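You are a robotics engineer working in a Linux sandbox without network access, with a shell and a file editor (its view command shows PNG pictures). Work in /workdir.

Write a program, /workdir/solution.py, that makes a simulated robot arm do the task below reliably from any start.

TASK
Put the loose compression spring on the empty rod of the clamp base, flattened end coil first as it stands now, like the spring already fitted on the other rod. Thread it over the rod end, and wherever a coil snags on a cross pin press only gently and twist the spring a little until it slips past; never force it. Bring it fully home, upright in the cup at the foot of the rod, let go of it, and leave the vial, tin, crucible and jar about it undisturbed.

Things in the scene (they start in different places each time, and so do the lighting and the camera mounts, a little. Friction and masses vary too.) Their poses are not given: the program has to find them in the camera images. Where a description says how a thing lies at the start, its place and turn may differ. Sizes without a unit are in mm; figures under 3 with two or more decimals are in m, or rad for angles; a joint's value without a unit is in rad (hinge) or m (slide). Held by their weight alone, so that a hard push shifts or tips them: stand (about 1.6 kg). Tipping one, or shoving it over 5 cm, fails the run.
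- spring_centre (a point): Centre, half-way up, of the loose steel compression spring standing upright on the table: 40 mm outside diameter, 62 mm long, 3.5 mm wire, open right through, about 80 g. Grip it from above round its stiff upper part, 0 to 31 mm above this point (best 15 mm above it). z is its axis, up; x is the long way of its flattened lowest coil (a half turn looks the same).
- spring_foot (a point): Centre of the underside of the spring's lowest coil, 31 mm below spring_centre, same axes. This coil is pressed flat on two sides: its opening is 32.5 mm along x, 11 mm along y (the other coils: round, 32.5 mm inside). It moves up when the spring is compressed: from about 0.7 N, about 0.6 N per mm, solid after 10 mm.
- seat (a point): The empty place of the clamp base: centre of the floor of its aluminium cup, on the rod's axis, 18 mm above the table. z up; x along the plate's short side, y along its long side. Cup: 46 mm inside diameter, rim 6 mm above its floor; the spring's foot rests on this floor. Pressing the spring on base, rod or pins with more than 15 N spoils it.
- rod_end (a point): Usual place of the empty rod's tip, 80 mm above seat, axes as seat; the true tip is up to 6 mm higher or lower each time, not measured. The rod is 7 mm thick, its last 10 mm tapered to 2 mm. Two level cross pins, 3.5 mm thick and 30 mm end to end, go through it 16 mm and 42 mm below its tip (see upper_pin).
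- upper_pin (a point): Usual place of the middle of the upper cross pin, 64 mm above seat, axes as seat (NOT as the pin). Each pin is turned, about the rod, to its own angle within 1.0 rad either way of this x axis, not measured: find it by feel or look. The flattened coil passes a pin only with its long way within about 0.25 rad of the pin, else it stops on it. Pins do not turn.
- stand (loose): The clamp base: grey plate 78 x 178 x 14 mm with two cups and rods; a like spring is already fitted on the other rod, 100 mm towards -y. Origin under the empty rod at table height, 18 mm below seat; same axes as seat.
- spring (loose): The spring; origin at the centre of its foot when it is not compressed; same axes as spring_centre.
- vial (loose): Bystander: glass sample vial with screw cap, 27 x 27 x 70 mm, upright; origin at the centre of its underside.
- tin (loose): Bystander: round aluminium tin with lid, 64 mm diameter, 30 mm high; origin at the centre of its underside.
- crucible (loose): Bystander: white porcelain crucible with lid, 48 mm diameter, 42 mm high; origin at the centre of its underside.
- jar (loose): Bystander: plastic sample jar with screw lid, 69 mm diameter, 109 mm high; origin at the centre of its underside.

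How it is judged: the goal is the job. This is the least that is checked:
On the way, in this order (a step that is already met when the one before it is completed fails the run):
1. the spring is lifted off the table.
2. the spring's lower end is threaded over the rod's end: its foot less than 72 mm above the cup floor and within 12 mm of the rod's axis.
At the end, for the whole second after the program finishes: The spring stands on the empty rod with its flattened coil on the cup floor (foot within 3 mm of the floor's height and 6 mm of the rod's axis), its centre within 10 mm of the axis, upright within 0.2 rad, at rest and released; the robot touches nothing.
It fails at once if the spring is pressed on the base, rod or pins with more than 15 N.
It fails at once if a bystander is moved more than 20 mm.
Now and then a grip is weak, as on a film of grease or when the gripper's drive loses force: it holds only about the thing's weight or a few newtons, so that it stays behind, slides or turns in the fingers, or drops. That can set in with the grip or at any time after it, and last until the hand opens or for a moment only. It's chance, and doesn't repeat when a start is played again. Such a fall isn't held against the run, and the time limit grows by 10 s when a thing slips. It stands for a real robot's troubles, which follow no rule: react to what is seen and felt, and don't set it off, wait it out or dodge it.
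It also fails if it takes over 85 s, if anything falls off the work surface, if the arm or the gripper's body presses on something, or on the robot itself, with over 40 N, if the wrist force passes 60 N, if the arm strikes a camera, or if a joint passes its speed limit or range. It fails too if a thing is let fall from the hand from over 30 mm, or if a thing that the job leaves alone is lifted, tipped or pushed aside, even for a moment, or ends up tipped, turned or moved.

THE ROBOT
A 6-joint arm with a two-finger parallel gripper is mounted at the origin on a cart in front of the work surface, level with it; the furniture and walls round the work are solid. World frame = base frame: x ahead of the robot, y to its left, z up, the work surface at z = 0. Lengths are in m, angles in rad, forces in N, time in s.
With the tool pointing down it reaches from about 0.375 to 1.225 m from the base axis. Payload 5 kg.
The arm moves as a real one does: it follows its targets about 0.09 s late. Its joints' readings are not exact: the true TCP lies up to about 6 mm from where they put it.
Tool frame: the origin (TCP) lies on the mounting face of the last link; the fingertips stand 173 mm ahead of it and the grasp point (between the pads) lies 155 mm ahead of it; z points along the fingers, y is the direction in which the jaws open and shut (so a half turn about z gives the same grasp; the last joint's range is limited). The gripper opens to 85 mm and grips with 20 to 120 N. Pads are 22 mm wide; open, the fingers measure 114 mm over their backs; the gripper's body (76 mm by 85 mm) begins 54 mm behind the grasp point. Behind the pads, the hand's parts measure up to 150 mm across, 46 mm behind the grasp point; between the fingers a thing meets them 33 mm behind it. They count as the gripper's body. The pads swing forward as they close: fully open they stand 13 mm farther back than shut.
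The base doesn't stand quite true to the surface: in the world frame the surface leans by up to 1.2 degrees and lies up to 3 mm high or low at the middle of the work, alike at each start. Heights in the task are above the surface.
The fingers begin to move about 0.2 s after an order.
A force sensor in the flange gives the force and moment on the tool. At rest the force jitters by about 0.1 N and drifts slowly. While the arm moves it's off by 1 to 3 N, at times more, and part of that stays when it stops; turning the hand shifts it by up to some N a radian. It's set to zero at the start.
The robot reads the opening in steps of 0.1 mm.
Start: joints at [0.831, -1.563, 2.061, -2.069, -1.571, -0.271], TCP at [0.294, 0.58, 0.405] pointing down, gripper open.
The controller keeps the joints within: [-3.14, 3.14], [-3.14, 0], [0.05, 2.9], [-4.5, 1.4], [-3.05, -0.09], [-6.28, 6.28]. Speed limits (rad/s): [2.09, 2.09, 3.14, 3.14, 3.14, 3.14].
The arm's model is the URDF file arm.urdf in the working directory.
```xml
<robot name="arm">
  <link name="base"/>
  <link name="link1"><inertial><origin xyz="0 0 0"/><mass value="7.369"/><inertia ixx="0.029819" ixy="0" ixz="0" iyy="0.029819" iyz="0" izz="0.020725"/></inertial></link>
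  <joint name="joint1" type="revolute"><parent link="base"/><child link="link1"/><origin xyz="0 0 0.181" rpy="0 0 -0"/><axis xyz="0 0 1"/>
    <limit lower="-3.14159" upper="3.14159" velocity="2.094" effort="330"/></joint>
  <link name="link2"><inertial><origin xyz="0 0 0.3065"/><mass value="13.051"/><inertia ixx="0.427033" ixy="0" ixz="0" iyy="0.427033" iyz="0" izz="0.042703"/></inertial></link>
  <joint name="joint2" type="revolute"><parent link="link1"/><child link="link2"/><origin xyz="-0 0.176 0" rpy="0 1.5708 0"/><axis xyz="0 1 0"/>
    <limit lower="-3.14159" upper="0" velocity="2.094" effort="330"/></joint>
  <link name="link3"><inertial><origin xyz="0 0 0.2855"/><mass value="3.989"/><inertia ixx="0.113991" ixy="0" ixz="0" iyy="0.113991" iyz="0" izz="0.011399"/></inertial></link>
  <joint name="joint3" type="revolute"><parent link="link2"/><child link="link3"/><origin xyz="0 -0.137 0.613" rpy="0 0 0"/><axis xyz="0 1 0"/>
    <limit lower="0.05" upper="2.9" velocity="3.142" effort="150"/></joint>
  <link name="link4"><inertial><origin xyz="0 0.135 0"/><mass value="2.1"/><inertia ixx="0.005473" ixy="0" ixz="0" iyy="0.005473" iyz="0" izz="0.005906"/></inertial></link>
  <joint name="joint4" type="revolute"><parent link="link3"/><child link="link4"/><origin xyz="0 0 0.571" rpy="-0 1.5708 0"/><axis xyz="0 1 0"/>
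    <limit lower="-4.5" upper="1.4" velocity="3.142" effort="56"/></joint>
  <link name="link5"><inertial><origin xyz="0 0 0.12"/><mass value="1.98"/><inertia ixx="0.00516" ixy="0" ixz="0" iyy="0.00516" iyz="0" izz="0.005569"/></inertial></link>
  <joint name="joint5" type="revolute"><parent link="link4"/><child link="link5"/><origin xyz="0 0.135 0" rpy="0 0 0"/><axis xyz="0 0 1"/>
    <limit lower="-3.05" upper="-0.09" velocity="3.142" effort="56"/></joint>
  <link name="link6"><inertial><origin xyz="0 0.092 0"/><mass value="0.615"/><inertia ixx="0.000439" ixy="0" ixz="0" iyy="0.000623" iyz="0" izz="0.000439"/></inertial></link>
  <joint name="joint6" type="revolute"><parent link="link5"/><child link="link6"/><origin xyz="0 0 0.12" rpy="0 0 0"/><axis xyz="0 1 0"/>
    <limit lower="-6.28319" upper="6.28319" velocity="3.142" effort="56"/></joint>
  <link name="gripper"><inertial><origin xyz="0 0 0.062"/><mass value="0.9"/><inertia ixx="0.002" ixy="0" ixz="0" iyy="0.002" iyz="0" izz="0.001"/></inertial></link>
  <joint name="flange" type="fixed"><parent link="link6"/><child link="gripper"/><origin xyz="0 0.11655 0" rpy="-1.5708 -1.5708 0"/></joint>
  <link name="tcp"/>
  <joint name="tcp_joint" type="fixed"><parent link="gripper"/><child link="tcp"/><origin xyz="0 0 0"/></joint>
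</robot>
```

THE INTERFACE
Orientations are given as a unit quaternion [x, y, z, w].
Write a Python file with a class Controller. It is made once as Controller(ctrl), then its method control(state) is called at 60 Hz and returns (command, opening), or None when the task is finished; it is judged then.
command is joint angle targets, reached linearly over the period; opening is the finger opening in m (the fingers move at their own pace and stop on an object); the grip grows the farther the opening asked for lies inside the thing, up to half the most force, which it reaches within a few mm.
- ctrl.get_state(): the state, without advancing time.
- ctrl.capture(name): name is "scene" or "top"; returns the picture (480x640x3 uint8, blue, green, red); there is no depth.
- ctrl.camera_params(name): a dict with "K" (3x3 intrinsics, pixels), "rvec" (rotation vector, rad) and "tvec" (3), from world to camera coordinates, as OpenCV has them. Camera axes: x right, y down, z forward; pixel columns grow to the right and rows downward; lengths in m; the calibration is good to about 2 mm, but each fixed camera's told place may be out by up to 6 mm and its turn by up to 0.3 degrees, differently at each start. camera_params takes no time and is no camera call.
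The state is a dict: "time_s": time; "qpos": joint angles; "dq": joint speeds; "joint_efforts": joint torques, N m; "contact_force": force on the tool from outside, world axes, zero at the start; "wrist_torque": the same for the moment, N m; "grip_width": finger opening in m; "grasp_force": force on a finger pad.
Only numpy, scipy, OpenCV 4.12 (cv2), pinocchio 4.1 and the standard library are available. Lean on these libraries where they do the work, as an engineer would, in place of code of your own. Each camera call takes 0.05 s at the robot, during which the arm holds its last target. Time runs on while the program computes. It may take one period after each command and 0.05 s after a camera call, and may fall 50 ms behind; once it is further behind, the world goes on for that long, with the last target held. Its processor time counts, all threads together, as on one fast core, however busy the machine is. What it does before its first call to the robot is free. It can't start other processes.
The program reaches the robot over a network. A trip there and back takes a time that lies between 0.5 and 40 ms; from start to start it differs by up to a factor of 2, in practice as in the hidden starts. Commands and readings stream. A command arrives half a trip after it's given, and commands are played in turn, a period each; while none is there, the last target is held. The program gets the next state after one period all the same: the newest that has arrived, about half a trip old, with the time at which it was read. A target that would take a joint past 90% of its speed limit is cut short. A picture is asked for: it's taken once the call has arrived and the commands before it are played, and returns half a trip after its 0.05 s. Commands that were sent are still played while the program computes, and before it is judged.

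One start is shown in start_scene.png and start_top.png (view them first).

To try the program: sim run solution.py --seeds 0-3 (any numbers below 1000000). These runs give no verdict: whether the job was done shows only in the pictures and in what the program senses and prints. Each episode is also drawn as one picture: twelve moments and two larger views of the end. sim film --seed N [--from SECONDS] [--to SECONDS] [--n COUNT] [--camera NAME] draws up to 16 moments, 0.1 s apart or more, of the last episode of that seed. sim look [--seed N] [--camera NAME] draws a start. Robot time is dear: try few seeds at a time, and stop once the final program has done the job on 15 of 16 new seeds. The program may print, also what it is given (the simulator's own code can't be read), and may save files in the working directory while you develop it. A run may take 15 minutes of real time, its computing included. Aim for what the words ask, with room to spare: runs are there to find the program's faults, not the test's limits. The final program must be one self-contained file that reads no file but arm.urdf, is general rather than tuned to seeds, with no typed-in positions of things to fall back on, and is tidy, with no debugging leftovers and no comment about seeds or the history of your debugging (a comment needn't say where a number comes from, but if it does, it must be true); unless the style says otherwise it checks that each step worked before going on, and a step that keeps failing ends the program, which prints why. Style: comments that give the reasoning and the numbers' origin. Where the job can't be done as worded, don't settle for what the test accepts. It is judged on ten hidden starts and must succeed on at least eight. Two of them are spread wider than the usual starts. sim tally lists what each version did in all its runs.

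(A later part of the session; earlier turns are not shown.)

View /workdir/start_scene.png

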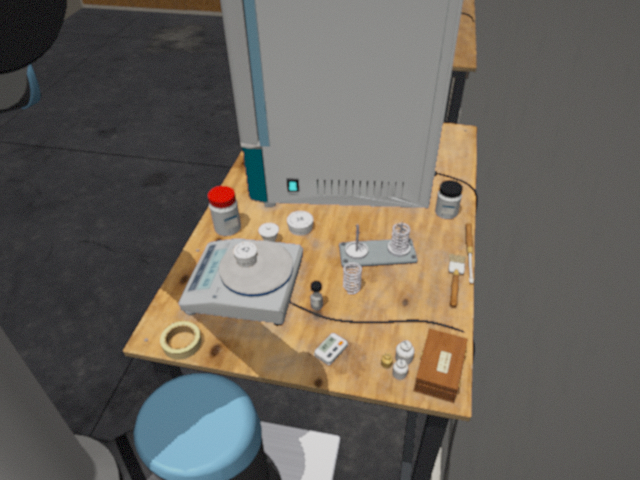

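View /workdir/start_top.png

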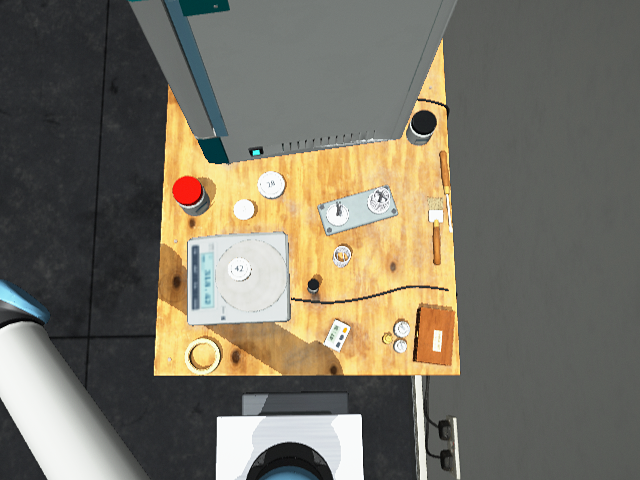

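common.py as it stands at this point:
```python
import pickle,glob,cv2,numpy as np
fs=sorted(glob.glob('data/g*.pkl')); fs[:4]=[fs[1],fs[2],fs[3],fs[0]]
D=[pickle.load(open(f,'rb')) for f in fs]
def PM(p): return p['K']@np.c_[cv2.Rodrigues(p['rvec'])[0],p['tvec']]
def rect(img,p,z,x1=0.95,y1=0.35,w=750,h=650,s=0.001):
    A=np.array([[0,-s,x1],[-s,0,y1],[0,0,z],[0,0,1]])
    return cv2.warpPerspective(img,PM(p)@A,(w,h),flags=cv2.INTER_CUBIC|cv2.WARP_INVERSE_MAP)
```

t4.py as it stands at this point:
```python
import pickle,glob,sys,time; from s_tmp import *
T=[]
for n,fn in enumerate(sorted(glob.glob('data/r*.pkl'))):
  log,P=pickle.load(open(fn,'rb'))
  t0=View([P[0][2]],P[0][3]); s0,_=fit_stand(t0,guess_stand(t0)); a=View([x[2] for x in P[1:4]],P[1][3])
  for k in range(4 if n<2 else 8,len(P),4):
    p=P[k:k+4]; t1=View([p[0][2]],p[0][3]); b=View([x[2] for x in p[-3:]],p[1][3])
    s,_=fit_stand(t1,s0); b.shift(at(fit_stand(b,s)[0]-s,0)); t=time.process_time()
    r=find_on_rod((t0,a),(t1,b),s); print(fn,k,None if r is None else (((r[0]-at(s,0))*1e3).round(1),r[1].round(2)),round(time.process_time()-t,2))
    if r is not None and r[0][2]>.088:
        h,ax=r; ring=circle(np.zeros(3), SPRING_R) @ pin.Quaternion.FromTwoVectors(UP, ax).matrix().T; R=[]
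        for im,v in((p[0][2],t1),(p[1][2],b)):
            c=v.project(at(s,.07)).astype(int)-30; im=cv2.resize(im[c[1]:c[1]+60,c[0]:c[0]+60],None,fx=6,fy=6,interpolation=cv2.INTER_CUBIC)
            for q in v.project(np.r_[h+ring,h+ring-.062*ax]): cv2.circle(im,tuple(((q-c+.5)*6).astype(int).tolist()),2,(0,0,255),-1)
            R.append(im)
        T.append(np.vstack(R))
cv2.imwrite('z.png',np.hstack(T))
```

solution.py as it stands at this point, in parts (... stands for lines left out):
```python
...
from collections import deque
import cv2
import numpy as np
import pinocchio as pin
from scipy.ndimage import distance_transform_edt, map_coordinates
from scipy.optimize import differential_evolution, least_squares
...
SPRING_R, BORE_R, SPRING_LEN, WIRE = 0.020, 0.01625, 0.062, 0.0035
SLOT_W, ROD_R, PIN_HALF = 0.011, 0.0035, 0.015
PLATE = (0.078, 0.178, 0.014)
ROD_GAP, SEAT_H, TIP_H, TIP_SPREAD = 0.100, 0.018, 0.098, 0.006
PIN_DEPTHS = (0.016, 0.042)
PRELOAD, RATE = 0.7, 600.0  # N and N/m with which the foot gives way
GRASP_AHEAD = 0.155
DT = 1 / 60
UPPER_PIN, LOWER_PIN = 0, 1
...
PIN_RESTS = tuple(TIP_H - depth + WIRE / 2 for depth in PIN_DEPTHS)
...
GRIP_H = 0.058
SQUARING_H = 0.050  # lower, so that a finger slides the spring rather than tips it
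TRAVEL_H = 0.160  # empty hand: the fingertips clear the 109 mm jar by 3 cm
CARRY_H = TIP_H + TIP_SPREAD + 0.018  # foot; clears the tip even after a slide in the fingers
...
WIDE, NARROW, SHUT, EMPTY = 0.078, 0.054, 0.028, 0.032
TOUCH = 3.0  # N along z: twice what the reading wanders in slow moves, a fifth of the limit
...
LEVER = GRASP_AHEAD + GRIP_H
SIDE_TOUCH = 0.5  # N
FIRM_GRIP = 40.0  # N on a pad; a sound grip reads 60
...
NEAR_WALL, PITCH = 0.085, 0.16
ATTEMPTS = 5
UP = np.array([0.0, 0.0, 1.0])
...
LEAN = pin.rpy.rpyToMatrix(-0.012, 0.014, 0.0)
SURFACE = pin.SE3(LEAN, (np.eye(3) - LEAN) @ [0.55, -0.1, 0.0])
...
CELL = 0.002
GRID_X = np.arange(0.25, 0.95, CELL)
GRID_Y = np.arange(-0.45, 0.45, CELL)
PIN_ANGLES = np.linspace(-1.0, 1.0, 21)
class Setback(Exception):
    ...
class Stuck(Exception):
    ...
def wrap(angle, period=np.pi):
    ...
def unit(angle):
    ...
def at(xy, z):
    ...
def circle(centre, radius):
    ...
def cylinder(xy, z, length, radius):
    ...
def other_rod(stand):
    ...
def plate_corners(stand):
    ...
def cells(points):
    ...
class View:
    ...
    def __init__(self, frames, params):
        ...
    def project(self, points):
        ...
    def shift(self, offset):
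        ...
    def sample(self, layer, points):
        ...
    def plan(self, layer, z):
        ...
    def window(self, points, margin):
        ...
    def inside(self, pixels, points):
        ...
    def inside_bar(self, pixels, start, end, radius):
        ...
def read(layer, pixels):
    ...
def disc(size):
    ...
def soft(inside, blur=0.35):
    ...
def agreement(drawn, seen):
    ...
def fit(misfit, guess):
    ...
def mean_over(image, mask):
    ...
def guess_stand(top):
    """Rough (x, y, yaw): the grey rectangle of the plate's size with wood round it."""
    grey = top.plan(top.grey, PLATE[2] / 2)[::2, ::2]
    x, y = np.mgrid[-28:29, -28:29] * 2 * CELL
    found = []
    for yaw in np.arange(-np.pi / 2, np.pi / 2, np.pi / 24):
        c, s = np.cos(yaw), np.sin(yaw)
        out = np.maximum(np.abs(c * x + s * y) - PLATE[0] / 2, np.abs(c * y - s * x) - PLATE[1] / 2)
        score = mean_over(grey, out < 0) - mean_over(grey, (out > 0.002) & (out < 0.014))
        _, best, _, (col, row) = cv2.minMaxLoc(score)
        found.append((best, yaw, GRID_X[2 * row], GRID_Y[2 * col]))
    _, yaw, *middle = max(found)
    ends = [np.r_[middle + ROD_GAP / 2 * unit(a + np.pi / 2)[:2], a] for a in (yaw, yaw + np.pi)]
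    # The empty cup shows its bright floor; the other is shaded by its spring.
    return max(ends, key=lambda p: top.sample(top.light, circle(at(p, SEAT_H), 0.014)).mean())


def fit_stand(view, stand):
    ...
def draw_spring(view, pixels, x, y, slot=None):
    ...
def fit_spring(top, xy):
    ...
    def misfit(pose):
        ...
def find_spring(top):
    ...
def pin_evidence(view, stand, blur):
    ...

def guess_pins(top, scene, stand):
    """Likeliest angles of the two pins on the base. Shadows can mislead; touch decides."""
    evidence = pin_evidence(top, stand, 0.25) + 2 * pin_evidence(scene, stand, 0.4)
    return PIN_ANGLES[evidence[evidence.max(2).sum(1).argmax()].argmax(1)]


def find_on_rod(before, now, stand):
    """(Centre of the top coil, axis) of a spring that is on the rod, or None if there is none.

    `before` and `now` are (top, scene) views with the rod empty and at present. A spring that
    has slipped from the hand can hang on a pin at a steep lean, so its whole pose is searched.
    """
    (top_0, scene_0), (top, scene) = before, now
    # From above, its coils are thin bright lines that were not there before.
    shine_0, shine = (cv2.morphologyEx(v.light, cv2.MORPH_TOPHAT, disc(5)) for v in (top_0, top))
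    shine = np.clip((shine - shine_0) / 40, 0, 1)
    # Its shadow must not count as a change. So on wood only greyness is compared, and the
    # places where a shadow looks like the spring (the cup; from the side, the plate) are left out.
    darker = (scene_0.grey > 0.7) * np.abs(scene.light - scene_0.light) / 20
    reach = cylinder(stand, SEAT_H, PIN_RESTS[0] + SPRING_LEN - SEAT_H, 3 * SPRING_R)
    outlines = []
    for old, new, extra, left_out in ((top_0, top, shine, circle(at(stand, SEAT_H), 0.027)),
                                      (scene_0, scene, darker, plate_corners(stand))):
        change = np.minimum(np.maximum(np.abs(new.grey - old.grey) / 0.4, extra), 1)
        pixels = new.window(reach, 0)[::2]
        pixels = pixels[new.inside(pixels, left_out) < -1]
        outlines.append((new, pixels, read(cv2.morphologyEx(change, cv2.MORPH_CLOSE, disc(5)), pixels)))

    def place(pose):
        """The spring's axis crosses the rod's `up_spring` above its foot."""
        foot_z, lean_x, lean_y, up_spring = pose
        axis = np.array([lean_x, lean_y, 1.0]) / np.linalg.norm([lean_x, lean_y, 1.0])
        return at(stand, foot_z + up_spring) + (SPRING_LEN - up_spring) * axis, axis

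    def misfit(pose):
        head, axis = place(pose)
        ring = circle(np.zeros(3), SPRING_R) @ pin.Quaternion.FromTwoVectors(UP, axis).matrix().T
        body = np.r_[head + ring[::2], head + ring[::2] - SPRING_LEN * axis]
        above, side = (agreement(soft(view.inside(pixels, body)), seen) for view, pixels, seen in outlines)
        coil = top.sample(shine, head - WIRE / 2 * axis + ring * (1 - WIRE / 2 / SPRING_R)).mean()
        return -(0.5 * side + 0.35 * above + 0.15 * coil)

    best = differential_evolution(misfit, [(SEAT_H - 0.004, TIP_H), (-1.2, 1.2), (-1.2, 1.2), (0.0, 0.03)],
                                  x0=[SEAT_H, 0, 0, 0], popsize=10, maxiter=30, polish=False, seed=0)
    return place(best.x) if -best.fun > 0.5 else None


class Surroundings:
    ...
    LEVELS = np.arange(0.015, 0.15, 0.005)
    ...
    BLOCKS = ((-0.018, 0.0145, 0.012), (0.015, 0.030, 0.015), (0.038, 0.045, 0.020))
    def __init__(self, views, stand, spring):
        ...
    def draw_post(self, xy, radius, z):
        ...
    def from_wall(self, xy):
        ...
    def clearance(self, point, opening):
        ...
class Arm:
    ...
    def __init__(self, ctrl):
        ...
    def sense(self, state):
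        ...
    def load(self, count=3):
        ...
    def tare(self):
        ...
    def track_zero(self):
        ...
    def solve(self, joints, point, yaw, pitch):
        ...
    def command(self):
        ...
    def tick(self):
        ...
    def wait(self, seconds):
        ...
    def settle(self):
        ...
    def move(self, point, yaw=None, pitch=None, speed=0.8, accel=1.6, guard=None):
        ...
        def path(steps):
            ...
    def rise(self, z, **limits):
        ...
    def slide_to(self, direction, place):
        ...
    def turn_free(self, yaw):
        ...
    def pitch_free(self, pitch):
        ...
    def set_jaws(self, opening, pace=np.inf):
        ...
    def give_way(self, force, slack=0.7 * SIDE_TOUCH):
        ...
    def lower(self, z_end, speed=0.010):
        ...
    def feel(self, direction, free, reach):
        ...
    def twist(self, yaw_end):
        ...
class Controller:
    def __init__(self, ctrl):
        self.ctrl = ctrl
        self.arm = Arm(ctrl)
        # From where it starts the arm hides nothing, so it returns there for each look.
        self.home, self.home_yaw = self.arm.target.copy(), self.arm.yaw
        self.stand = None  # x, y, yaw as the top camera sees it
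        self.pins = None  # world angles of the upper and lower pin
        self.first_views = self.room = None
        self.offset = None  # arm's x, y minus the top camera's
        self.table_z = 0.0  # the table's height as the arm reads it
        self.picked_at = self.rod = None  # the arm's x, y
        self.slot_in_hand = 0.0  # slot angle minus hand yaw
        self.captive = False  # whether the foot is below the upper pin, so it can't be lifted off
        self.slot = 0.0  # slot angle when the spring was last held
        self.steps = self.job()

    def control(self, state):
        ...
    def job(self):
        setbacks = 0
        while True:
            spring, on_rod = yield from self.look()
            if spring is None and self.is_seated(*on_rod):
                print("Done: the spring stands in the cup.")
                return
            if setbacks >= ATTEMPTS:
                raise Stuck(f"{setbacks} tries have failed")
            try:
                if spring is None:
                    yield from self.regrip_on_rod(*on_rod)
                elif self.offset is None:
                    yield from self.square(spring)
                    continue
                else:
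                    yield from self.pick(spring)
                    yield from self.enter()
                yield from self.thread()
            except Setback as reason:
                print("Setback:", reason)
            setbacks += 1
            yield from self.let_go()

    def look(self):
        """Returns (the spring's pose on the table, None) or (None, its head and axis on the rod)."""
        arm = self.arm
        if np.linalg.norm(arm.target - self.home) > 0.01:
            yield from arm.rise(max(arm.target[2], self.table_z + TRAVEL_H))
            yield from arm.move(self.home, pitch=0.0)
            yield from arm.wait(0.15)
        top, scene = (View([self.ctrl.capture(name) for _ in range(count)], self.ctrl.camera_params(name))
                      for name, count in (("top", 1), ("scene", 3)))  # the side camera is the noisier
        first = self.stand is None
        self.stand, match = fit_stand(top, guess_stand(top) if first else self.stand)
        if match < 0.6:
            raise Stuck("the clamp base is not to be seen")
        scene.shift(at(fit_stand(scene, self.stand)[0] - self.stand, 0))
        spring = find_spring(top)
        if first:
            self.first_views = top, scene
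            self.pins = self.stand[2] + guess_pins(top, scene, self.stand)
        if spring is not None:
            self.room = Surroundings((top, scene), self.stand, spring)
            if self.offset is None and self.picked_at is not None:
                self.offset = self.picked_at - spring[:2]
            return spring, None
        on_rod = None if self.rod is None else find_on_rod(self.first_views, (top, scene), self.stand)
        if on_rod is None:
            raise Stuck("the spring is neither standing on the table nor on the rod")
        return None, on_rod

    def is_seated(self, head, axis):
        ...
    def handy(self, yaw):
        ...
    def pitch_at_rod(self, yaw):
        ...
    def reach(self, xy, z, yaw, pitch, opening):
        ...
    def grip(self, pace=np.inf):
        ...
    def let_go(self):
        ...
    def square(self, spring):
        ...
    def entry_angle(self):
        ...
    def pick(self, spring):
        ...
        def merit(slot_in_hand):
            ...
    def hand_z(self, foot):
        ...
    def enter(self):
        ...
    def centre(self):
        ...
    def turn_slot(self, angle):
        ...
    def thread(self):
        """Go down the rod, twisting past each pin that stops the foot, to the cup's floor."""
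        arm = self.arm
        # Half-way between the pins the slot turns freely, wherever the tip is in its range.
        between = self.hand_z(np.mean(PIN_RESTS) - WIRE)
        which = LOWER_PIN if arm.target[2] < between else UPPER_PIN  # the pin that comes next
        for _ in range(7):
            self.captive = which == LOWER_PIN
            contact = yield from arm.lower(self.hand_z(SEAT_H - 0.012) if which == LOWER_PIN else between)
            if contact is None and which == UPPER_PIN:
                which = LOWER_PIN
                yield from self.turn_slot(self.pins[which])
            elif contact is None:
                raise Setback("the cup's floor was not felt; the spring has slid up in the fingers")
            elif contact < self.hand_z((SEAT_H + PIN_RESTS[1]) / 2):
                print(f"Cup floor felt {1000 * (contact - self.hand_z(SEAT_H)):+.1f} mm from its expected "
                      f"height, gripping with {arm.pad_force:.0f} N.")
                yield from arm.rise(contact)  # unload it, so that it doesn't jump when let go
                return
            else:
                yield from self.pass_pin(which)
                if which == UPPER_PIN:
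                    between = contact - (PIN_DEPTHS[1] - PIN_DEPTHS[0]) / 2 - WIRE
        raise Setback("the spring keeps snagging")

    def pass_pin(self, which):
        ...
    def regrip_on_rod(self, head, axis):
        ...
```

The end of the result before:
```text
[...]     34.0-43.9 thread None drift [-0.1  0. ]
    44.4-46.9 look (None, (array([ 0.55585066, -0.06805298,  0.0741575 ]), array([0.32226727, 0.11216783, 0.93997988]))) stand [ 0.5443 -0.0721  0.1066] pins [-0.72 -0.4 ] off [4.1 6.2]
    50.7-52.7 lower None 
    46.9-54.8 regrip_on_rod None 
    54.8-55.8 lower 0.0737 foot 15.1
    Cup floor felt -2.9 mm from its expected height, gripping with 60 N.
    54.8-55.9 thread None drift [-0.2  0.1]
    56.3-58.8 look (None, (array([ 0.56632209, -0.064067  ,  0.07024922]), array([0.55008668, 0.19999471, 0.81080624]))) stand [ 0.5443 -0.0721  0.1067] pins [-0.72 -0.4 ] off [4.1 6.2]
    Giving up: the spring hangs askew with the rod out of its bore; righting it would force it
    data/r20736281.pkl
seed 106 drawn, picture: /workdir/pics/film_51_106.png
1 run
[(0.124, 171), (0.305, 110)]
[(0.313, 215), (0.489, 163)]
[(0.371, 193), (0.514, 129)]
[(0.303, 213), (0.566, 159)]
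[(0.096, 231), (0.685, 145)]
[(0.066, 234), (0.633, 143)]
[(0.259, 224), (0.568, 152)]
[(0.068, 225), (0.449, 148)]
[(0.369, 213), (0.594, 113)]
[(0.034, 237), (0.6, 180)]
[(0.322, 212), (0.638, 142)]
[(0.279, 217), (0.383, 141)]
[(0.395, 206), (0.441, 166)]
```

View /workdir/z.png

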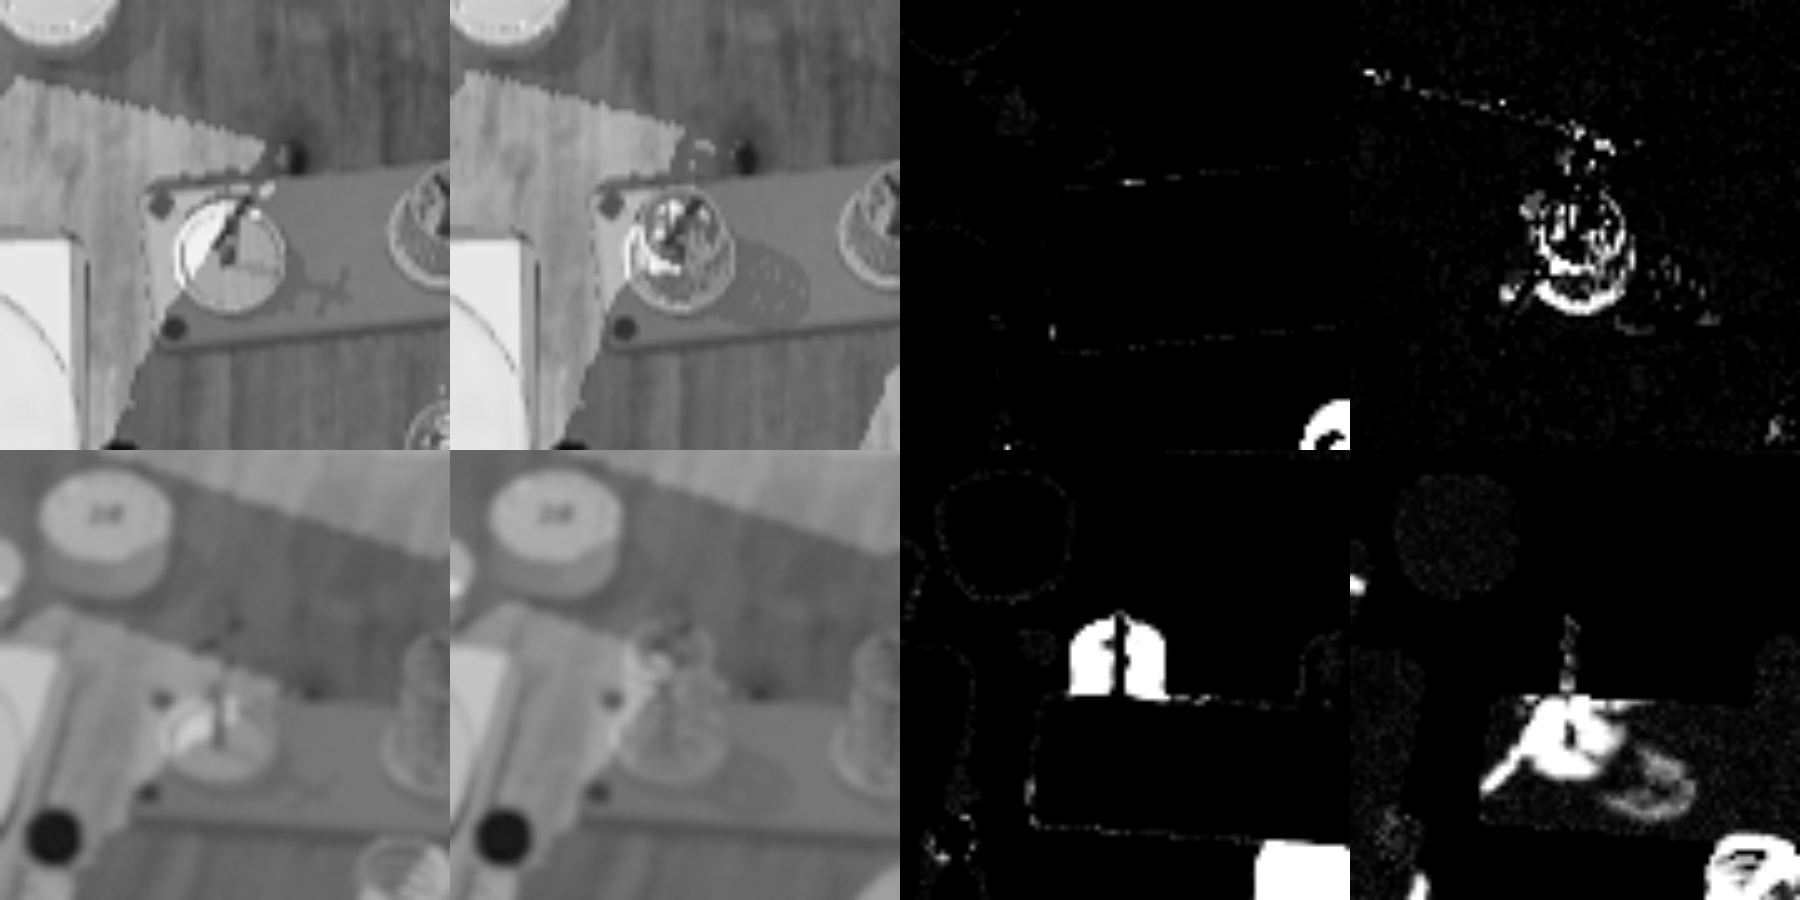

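```bash
cd /workdir; python3 - <<'E'
s=open('solution.py').read()
def rep(a,b):
    global s
    assert s.count(a)==1,a
    s=s.replace(a,b)
rep('''    # The empty cup shows its bright floor; the other is shaded by its spring.
    return max(ends, key=lambda p: top.sample(top.light, circle(at(p, SEAT_H), 0.014)).mean())
''','''    # The empty cup shows a bright, smooth floor; the other is full of coils. Smoothness is
    # taken on the logarithm, so that it still tells when a shadow covers just one of them.
    roughness = np.abs(cv2.Laplacian(np.log(top.light + 10), cv2.CV_32F))

    def emptiness(pose):
        coils = np.concatenate([circle(at(pose, 0.035), r) for r in (0.010, 0.014, 0.018)])
        light = top.sample(top.light, circle(at(pose, SEAT_H), 0.014)).mean()
        return light / (np.median(top.sample(roughness, coils)) + 0.1)

    return max(ends, key=emptiness)
''')
rep("def find_on_rod(before, now, stand):","def find_on_rod(before, now, stand, old_xy, felt_seated):")
rep('''    `before` and `now` are (top, scene) views with the rod empty and at present. A spring that
    has slipped from the hand can hang on a pin at a steep lean, so its whole pose is searched.
''','''    `before` and `now` are (top, scene) views with the spring still at `old_xy` and at present.
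    If it was felt to reach the cup's floor, only that pose has to be confirmed. Otherwise it
    may hang on a pin at a steep lean, and its whole pose is searched.
''')
rep('''        pixels = pixels[new.inside(pixels, left_out) < -1]
''','''        for body in (left_out, cylinder(old_xy, 0, SPRING_LEN, 1.3 * SPRING_R)):
            pixels = pixels[new.inside(pixels, body) < -1]
''')
rep('''    best = differential_evolution(''','''    seated = [SEAT_H, 0, 0, 0]
    if felt_seated and -misfit(seated) > 0.45:
        return place(seated)
    best = differential_evolution(''')
rep("x0=[SEAT_H, 0, 0, 0]","x0=seated")
rep("self.first_views = self.room = None","self.first_views = self.first_spring = self.room = None")
rep("self.first_views = top, scene","self.first_views, self.first_spring = (top, scene), spring")
rep('''        on_rod = None if self.rod is None else find_on_rod(self.first_views, (top, scene), self.stand)
''','''        on_rod = None
        if self.rod is not None:
            on_rod = find_on_rod(self.first_views, (top, scene), self.stand, self.first_spring, felt_seated)
''')
rep("def look(self):","def look(self, felt_seated):")
rep('''        setbacks = 0
        while True:
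            spring, on_rod = yield from self.look()
''','''        tries, felt_seated = 0, False
        while True:
            spring, on_rod = yield from self.look(felt_seated)
''')
rep('''            if setbacks >= ATTEMPTS:
                raise Stuck(f"{setbacks} tries have failed")
''','''            if tries >= ATTEMPTS:
                raise Stuck(f"{tries} tries have failed")
            felt_seated = False
''')
rep("                yield from self.thread()\n","                felt_seated = yield from self.thread()\n")
rep("            setbacks += 1\n","            tries += 1\n")
rep('''to the cup's floor."""
        arm = self.arm
        # Half''','''to the cup's floor.

        Returns whether the floor was at its expected height, rather than at that of the rim.
        """
        arm = self.arm
        # Half''')
a=s.index('                print(f"Cup floor felt'); b=s.index("            else:\n                yield from self.pass_pin")
s=s[:a]+'''                error = contact - self.hand_z(SEAT_H)
                print(f"Cup floor felt {1000 * error:+.1f} mm from its expected height, "
                      f"gripping with {arm.pad_force:.0f} N.")
                yield from arm.rise(contact)  # unload it, so that it doesn't jump when let go
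                return abs(error) < 0.005
'''+s[b:]
open('solution.py','w').write(s)
open('s_tmp.py','w').write(s.replace("    if felt_seated and -misfit","    return round(-misfit(seated),2)\n    if felt_seated and -misfit"))
E
cat > t4.py <<'E'
import pickle,glob; from s_tmp import *; import solution as S; from common import D
for fn in sorted(glob.glob('data/r*.pkl')):
  log,P=pickle.load(open(fn,'rb'))
  t0=View([P[0][2]],P[0][3]); s0,_=fit_stand(t0,guess_stand(t0)); a=View([x[2] for x in P[1:4]],P[1][3]); sp=find_spring(t0); o=[]
  for k in range(4,len(P),4):
    p=P[k:k+4]; t1=View([p[0][2]],p[0][3]); b=View([x[2] for x in p[-3:]],p[1][3])
    s,_=fit_stand(t1,s0); b.shift(at(fit_stand(b,s)[0]-s,0))
    o.append(float(find_on_rod((t0,a),(t1,b),s,sp,True)))
  print(fn,s0[2].round(2),o)
print([guess_stand(View(d['top'][:1],d['top_p']))[2].round(2).item() for d in D])
E
OMP_NUM_THREADS=1 python3 t4.py;  awk 'length>112{print FNR": "$0}' solution.py
```

```text
data/r126525280.pkl -0.09 [-0.0, 0.75]
data/r131549121.pkl -0.03 [0.05, 0.77]
data/r133409429.pkl -0.06 [-0.03, 0.89]
data/r133780097.pkl -0.02 [0.03, 0.92]
data/r138214585.pkl 0.33 [-0.06, 0.85]
data/r142802158.pkl -0.09 [0.09, 0.88]
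data/r154278281.pkl -0.09 [-0.01, 0.74]
data/r160959245.pkl 0.0 [0.09, 0.9]
data/r174728820.pkl 0.33 [-0.09, 0.46, 0.45, 0.6]
data/r20736281.pkl 0.11 [0.13, 0.59, 0.61]
data/r280778066.pkl -0.03 [0.05, 0.58]
data/r286251424.pkl 0.03 [-0.07, -0.04]
data/r310762649.pkl 0.03 [-0.07, -0.04, 0.81]
data/r360162040.pkl -0.09 [0.04, 0.91]
data/r368227340.pkl 0.08 [0.02, 0.85]
data/r379031543.pkl 0.17 [-0.1, 0.92]
data/r400455568.pkl 0.03 [-0.06, 0.82]
data/r693808530.pkl 0.08 [0.0, 0.85]
data/r695203962.pkl 0.03 [-0.07, 0.56]
data/r707977149.pkl -0.09 [0.02, 0.8]
data/r731742659.pkl 0.25 [0.12, 0.82]
data/r732102100.pkl -0.09 [0.06, 0.93]
data/r737863712.pkl -0.06 [-0.06, 0.88]
data/r738486764.pkl -0.06 [0.0, 0.87]
data/r756799129.pkl 0.17 [-0.08, -0.04, 0.93]
data/r807348629.pkl -0.09 [0.06, 0.89]
data/r820728486.pkl 0.33 [-0.1, 0.84]
data/r850059616.pkl 0.03 [-0.07, 0.83]
data/r876791931.pkl -0.03 [0.02, 0.6, 0.81]
[-0.13, 0.26, 0.0, 0.13, 0.0, 0.0, 0.13, 0.0, 0.26, 0.26, 0.0, -0.13]
```

```bash
cd /workdir; python3 - <<'E'
s=open('solution.py').read()
s=s.replace('''    If it was felt to reach the cup's floor, only that pose has to be confirmed. Otherwise it
    may hang on a pin at a steep lean, and its whole pose is searched.''','''    If it was felt to reach the cup's floor, the pictures need only show that it is still there.
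    Otherwise it may hang on a pin at a steep lean, and its whole pose is searched.''')
s=s.replace("-misfit(seated) > 0.45:","-misfit(seated) > 0.4:  # in trial pictures an empty rod gave under 0.15")
open('solution.py','w').write(s)
E
time sim run solution.py --seeds 200-215
```

```text
seed 200: ran (60.13 s, 1.62 s of it while the program computed)
  peaks (forces smoothed over 0.04 s; joint_speed as a share of its limit): {'wrist_N': 2.83, 'joint_speed': 0.73}
  printed:
    Setback: the grip is weak (10 N)
    Cup floor felt +1.4 mm from its expected height, gripping with 11 N.
    Done: the spring stands in the cup.
seed 201: ran (51.09 s, 1.7 s of it while the program computed)
  peaks (forces smoothed over 0.04 s; joint_speed as a share of its limit): {'wrist_N': 3.37, 'joint_speed': 0.72}
  printed:
    Cup floor felt +1.6 mm from its expected height, gripping with 60 N.
    Done: the spring stands in the cup.
seed 202: ran (48.73 s, 1.18 s of it while the program computed)
  peaks (forces smoothed over 0.04 s; joint_speed as a share of its limit): {'wrist_N': 3.29, 'joint_speed': 0.73}
  printed:
    Cup floor felt -0.2 mm from its expected height, gripping with 61 N.
    Done: the spring stands in the cup.
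seed 203: ran (47.66 s, 1.23 s of it while the program computed)
  peaks (forces smoothed over 0.04 s; joint_speed as a share of its limit): {'wrist_N': 2.88, 'joint_speed': 0.73}
  printed:
    Cup floor felt +0.7 mm from its expected height, gripping with 61 N.
    Done: the spring stands in the cup.
seed 204: ran (48.2 s, 1.18 s of it while the program computed)
  peaks (forces smoothed over 0.04 s; joint_speed as a share of its limit): {'wrist_N': 2.74, 'joint_speed': 0.72}
  printed:
    Cup floor felt +0.4 mm from its expected height, gripping with 60 N.
    Done: the spring stands in the cup.
seed 205: ran (50.82 s, 0.93 s of it while the program computed)
  peaks (forces smoothed over 0.04 s; joint_speed as a share of its limit): {'wrist_N': 2.98, 'joint_speed': 0.72}
  printed:
    Cup floor felt +0.3 mm from its expected height, gripping with 60 N.
    Done: the spring stands in the cup.
seed 206: ran (48.08 s, 0.93 s of it while the program computed)
  peaks (forces smoothed over 0.04 s; joint_speed as a share of its limit): {'wrist_N': 2.62, 'joint_speed': 0.72}
  printed:
    Cup floor felt +0.3 mm from its expected height, gripping with 60 N.
    Done: the spring stands in the cup.
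seed 207: ran (48.58 s, 1.23 s of it while the program computed)
  peaks (forces smoothed over 0.04 s; joint_speed as a share of its limit): {'wrist_N': 2.95, 'joint_speed': 0.74}
  printed:
    Cup floor felt -0.1 mm from its expected height, gripping with 60 N.
    Done: the spring stands in the cup.
seed 208: ran (47.69 s, 1.77 s of it while the program computed)
  peaks (forces smoothed over 0.04 s; joint_speed as a share of its limit): {'wrist_N': 2.84, 'joint_speed': 0.72}
  printed:
    Cup floor felt +1.5 mm from its expected height, gripping with 60 N.
    Done: the spring stands in the cup.
seed 209: ran (48.22 s, 1.14 s of it while the program computed)
  peaks (forces smoothed over 0.04 s; joint_speed as a share of its limit): {'wrist_N': 3.37, 'joint_speed': 0.72}
  printed:
    Cup floor felt +1.4 mm from its expected height, gripping with 60 N.
    Done: the spring stands in the cup.
seed 210: ran (51.46 s, 1.32 s of it while the program computed)
  peaks (forces smoothed over 0.04 s; joint_speed as a share of its limit): {'wrist_N': 2.92, 'joint_speed': 0.73}
  printed:
    Cup floor felt +0.3 mm from its expected height, gripping with 61 N.
    Done: the spring stands in the cup.
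seed 211: ran (59.97 s, 1.45 s of it while the program computed)
  peaks (forces smoothed over 0.04 s; joint_speed as a share of its limit): {'wrist_N': 3.06, 'joint_speed': 0.75}
  printed:
    Setback: the grip is weak (31 N)
    Cup floor felt +3.4 mm from its expected height, gripping with 61 N.
    Done: the spring stands in the cup.
seed 212: ran (49.84 s, 1.06 s of it while the program computed)
  peaks (forces smoothed over 0.04 s; joint_speed as a share of its limit): {'wrist_N': 2.59, 'joint_speed': 0.74}
  printed:
    Cup floor felt -0.2 mm from its expected height, gripping with 60 N.
    Done: the spring stands in the cup.
seed 213: ran (48.08 s, 1.21 s of it while the program computed)
  peaks (forces smoothed over 0.04 s; joint_speed as a share of its limit): {'wrist_N': 3.22, 'joint_speed': 0.71}
  printed:
    Cup floor felt +0.0 mm from its expected height, gripping with 60 N.
    Done: the spring stands in the cup.
seed 214: ran (48.84 s, 1.31 s of it while the program computed)
  peaks (forces smoothed over 0.04 s; joint_speed as a share of its limit): {'wrist_N': 2.59, 'joint_speed': 0.73}
  printed:
    Cup floor felt +1.7 mm from its expected height, gripping with 60 N.
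    Done: the spring stands in the cup.
seed 215: ran (47.28 s, 0.92 s of it while the program computed)
  peaks (forces smoothed over 0.04 s; joint_speed as a share of its limit): {'wrist_N': 2.67, 'joint_speed': 0.73}
  printed:
    Cup floor felt +0.7 mm from its expected height, gripping with 60 N.
    Done: the spring stands in the cup.
seed 200 drawn, picture: /workdir/pics/film_67_200.png
seed 201 drawn, picture: /workdir/pics/film_67_201.png
seed 202 drawn, picture: /workdir/pics/film_67_202.png
seed 203 drawn, picture: /workdir/pics/film_67_203.png
seed 204 drawn, picture: /workdir/pics/film_67_204.png
seed 205 drawn, picture: /workdir/pics/film_67_205.png
seed 206 drawn, picture: /workdir/pics/film_67_206.png
seed 207 drawn, picture: /workdir/pics/film_67_207.png
seed 208 drawn, picture: /workdir/pics/film_67_208.png
seed 209 drawn, picture: /workdir/pics/film_67_209.png
seed 210 drawn, picture: /workdir/pics/film_67_210.png
seed 211 drawn, picture: /workdir/pics/film_67_211.png
seed 212 drawn, picture: /workdir/pics/film_67_212.png
seed 213 drawn, picture: /workdir/pics/film_67_213.png
seed 214 drawn, picture: /workdir/pics/film_67_214.png
seed 215 drawn, picture: /workdir/pics/film_67_215.png
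16 run

real	18m21.199s
user	0m0.081s
sys	0m0.024s
```

```bash
cd /workdir; python3 -c "
import cv2,numpy as np
T=[cv2.imread('pics/film_67_%d.png'%s) for s in range(200,216)]
for n,sl in (('z.png',np.s_[835:975,790:1040]),('z2.png',np.s_[815:985,170:420])):
  U=[cv2.resize(t[sl],None,fx=2,fy=2,interpolation=cv2.INTER_CUBIC) for t in T]
  cv2.imwrite(n,np.vstack([np.hstack(U[i:i+4]) for i in range(0,16,4)]))"; sim tally; grep -n -i "seed\|debug\|pickle" solution.py; wc -l solution.py
```

View /workdir/z.png

View /workdir/z2.png

```text
version 1, grab.py: 12 runs, on seeds 0-11; peak wrist force 0 N, highest fall 0 mm, largest shift of a thing to be left alone 0 mm
version 2, exp1.py: 2 runs, on seeds 0-1; peak wrist force 3 N, highest fall 0 mm, largest shift of a thing to be left alone 0 mm
version 3, dbg.py: 4 runs, on seeds 1,4,7,11; peak wrist force 4 N, highest fall 0 mm, largest shift of a thing to be left alone 0 mm
version 4, dbg.py: 4 runs, on seeds 2,4,9,11; peak wrist force 9 N, highest fall 1 mm, largest shift of a thing to be left alone 0 mm
version 5, dbg.py: 4 runs, on seeds 4,10-12; peak wrist force 4 N, highest fall 0 mm, largest shift of a thing to be left alone 0 mm
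version 6, dbg.py: 4 runs, on seeds 0,3,5-6; peak wrist force 3 N, highest fall 30 mm, largest shift of a thing to be left alone 0 mm
version 7, dbg.py: 4 runs, on seeds 0,3,5-6; peak wrist force 3 N, highest fall 31 mm, largest shift of a thing to be left alone 0 mm
version 8, dbg.py: 4 runs, on seeds 0-1,5,10; peak wrist force 33 N, highest fall 17 mm, largest shift of a thing to be left alone 0 mm
version 9, dbg.py: 4 runs, on seeds 0-1,5,10; peak wrist force 3 N, highest fall 18 mm, largest shift of a thing to be left alone 0 mm
version 10, solution.py: 8 runs, on seeds 100-107; peak wrist force 4 N, highest fall 0 mm, largest shift of a thing to be left alone 0 mm
version 11, dbg.py: 1 runs, on seeds 106; peak wrist force 4 N, highest fall 0 mm, largest shift of a thing to be left alone 0 mm
version 12, solution.py as it stands: 16 runs, on seeds 200-215; peak wrist force 3 N, highest fall 1 mm, largest shift of a thing to be left alone 0 mm
367:                                  x0=seated, popsize=10, maxiter=30, polish=False, seed=0)
935 solution.py
```

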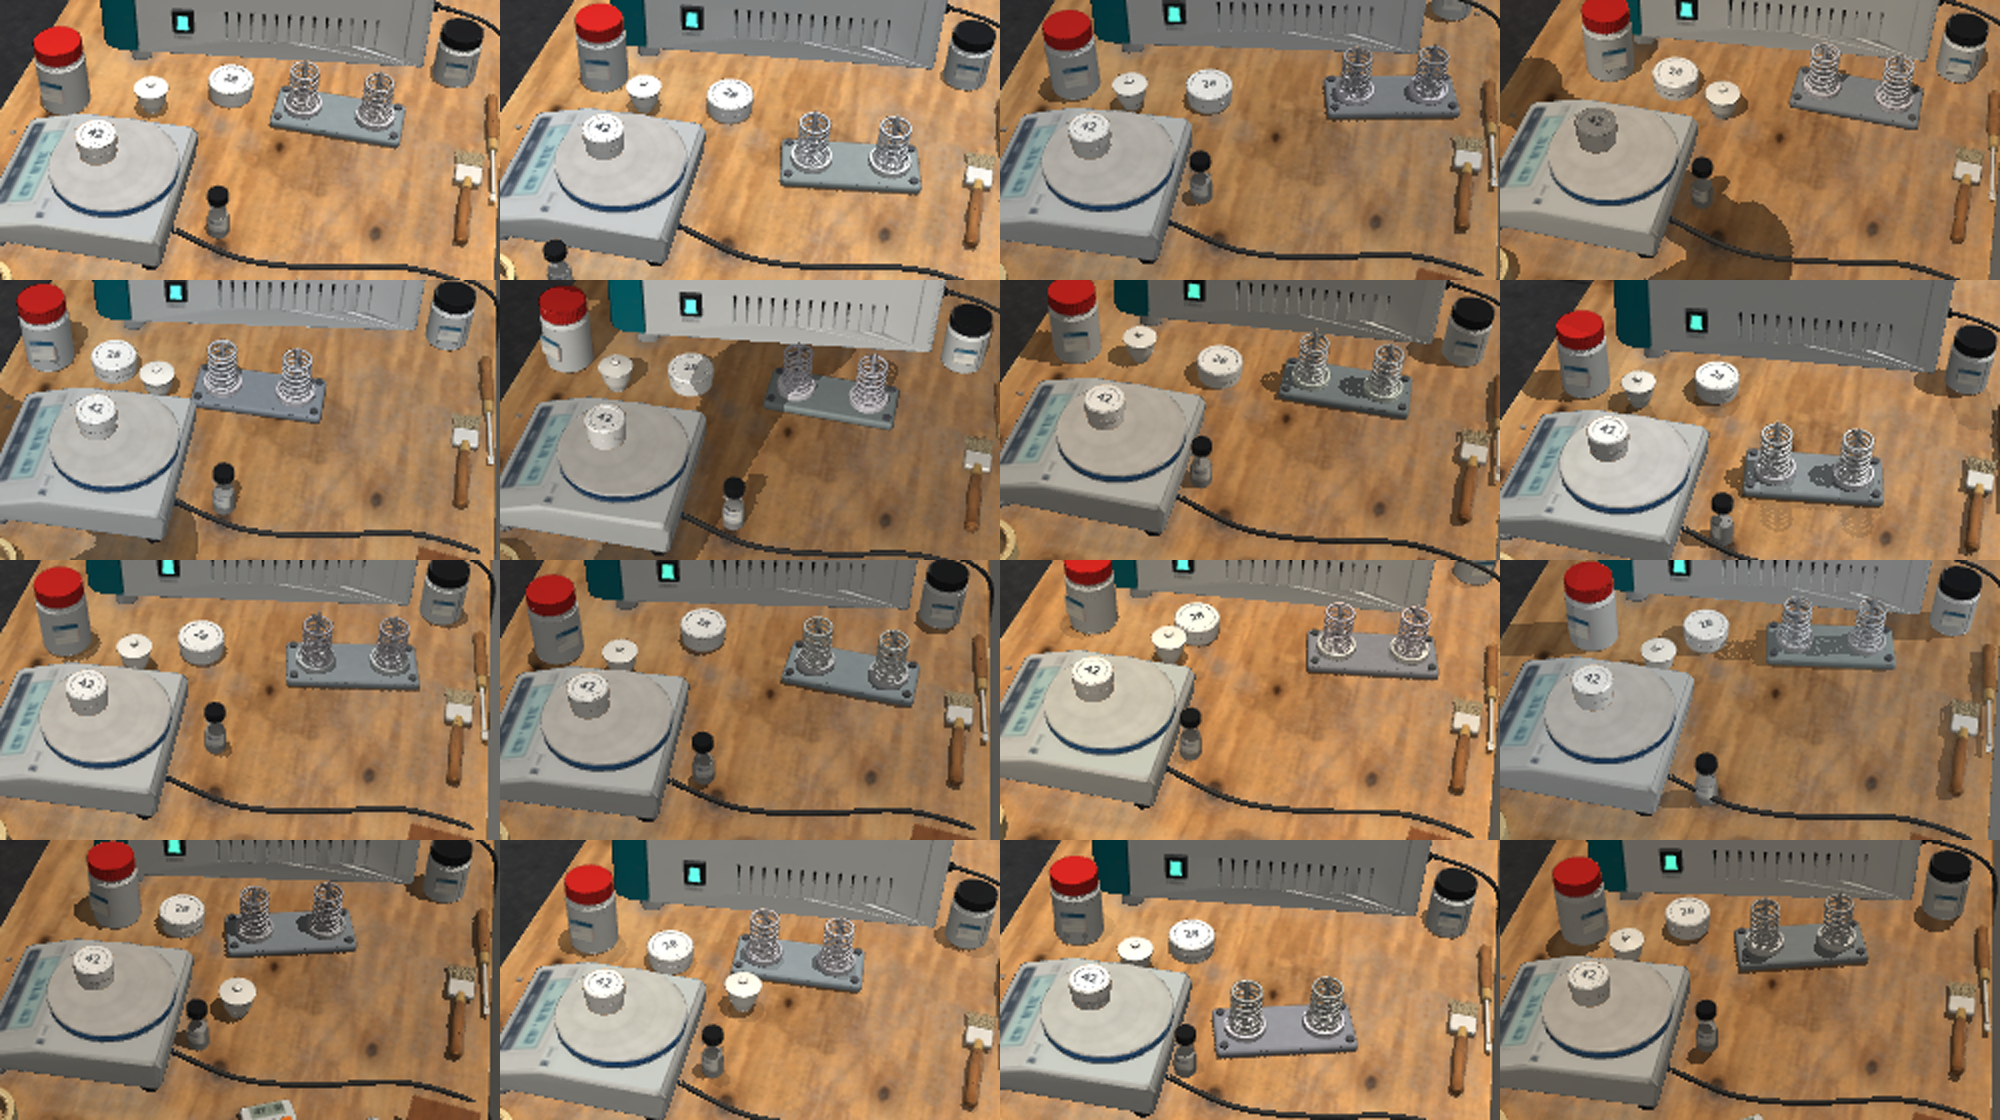

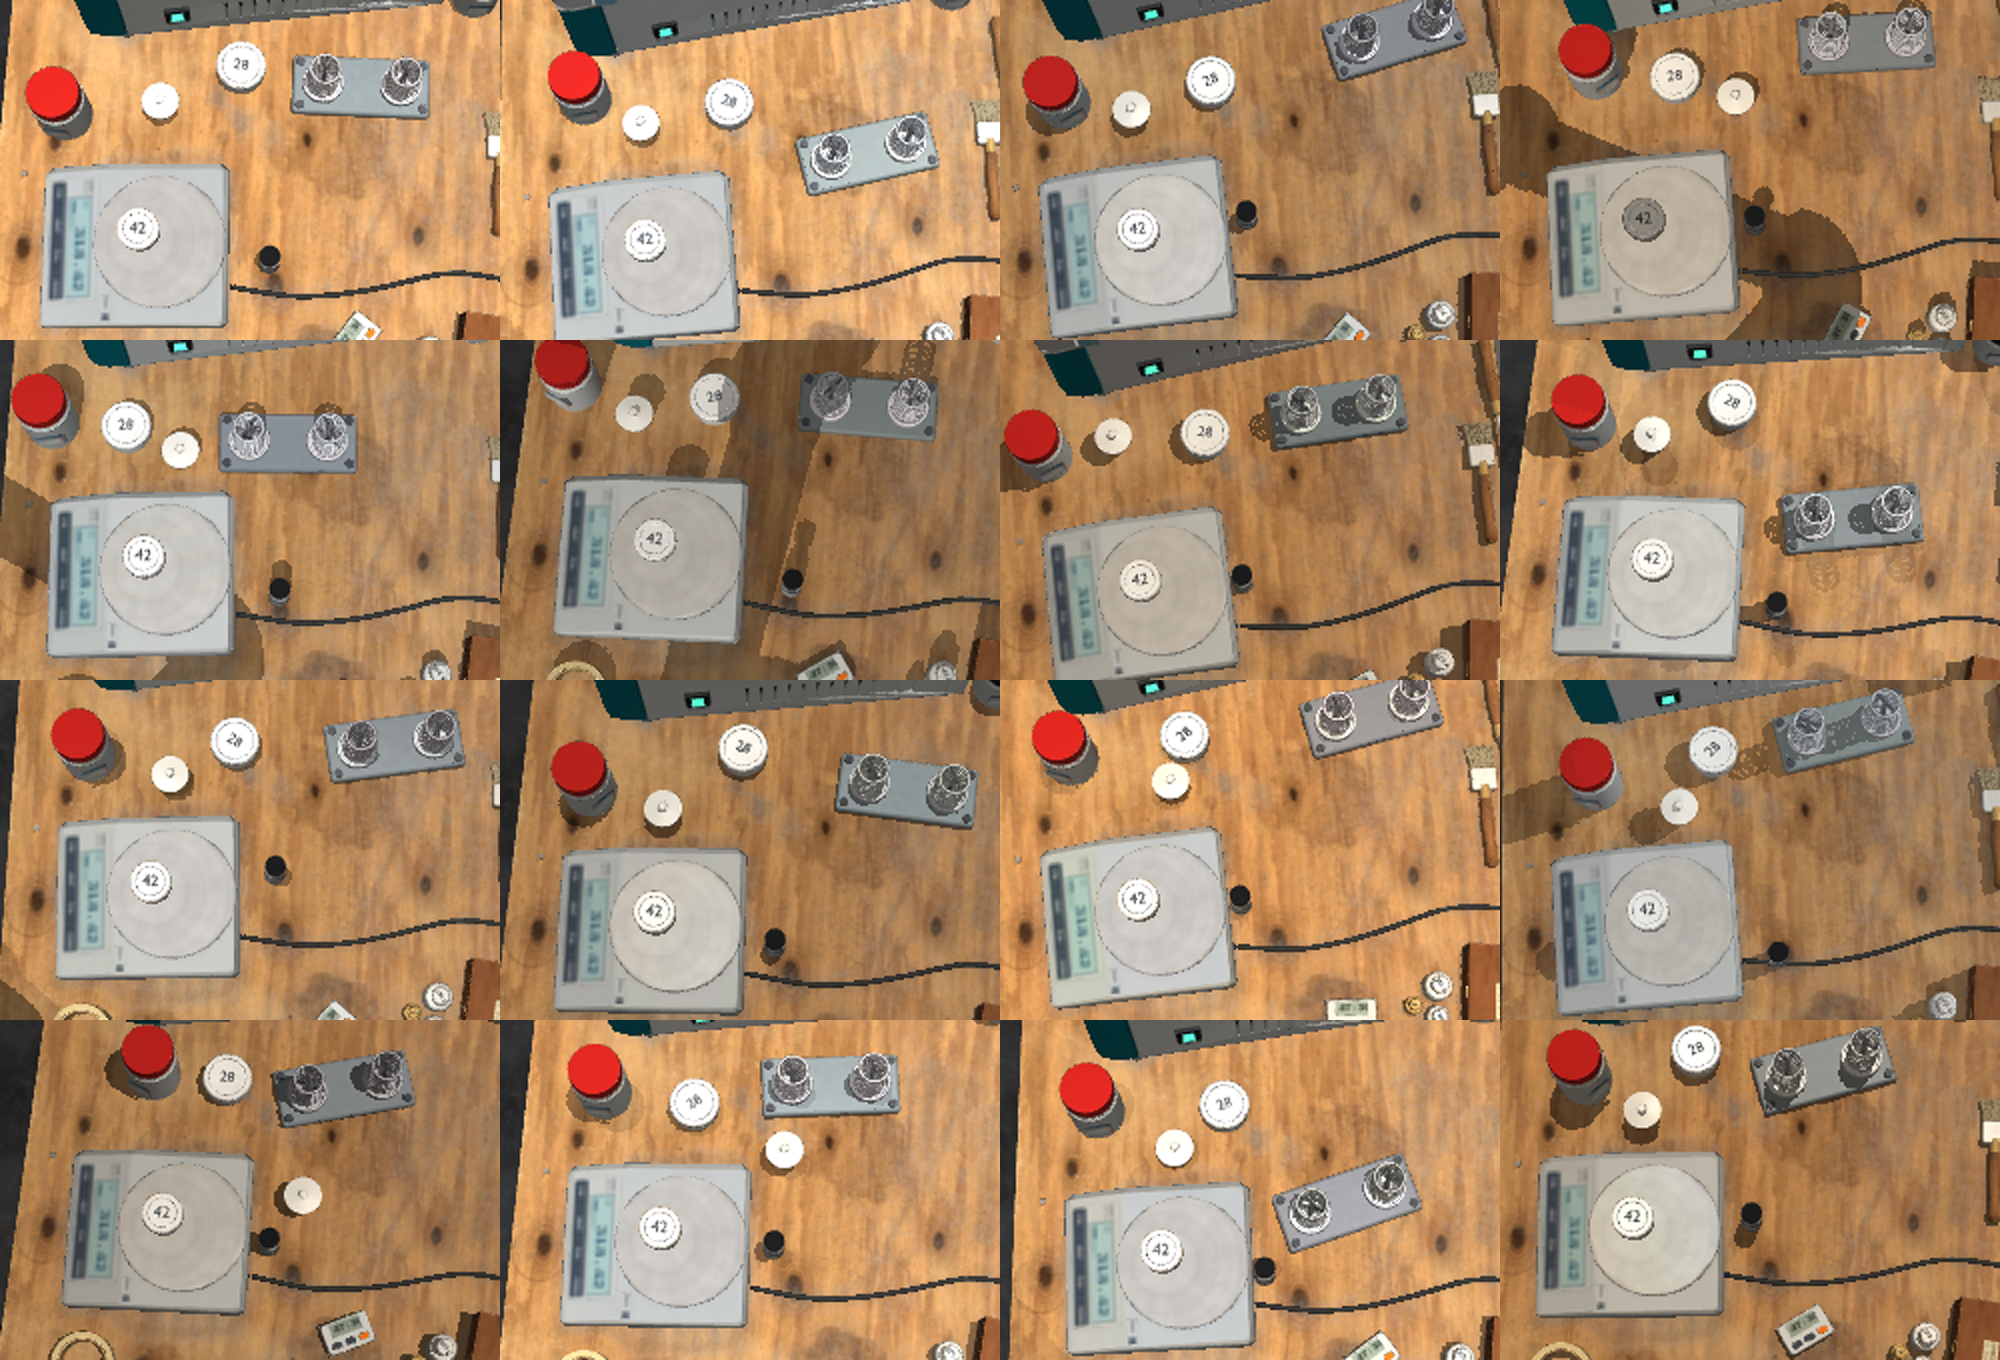

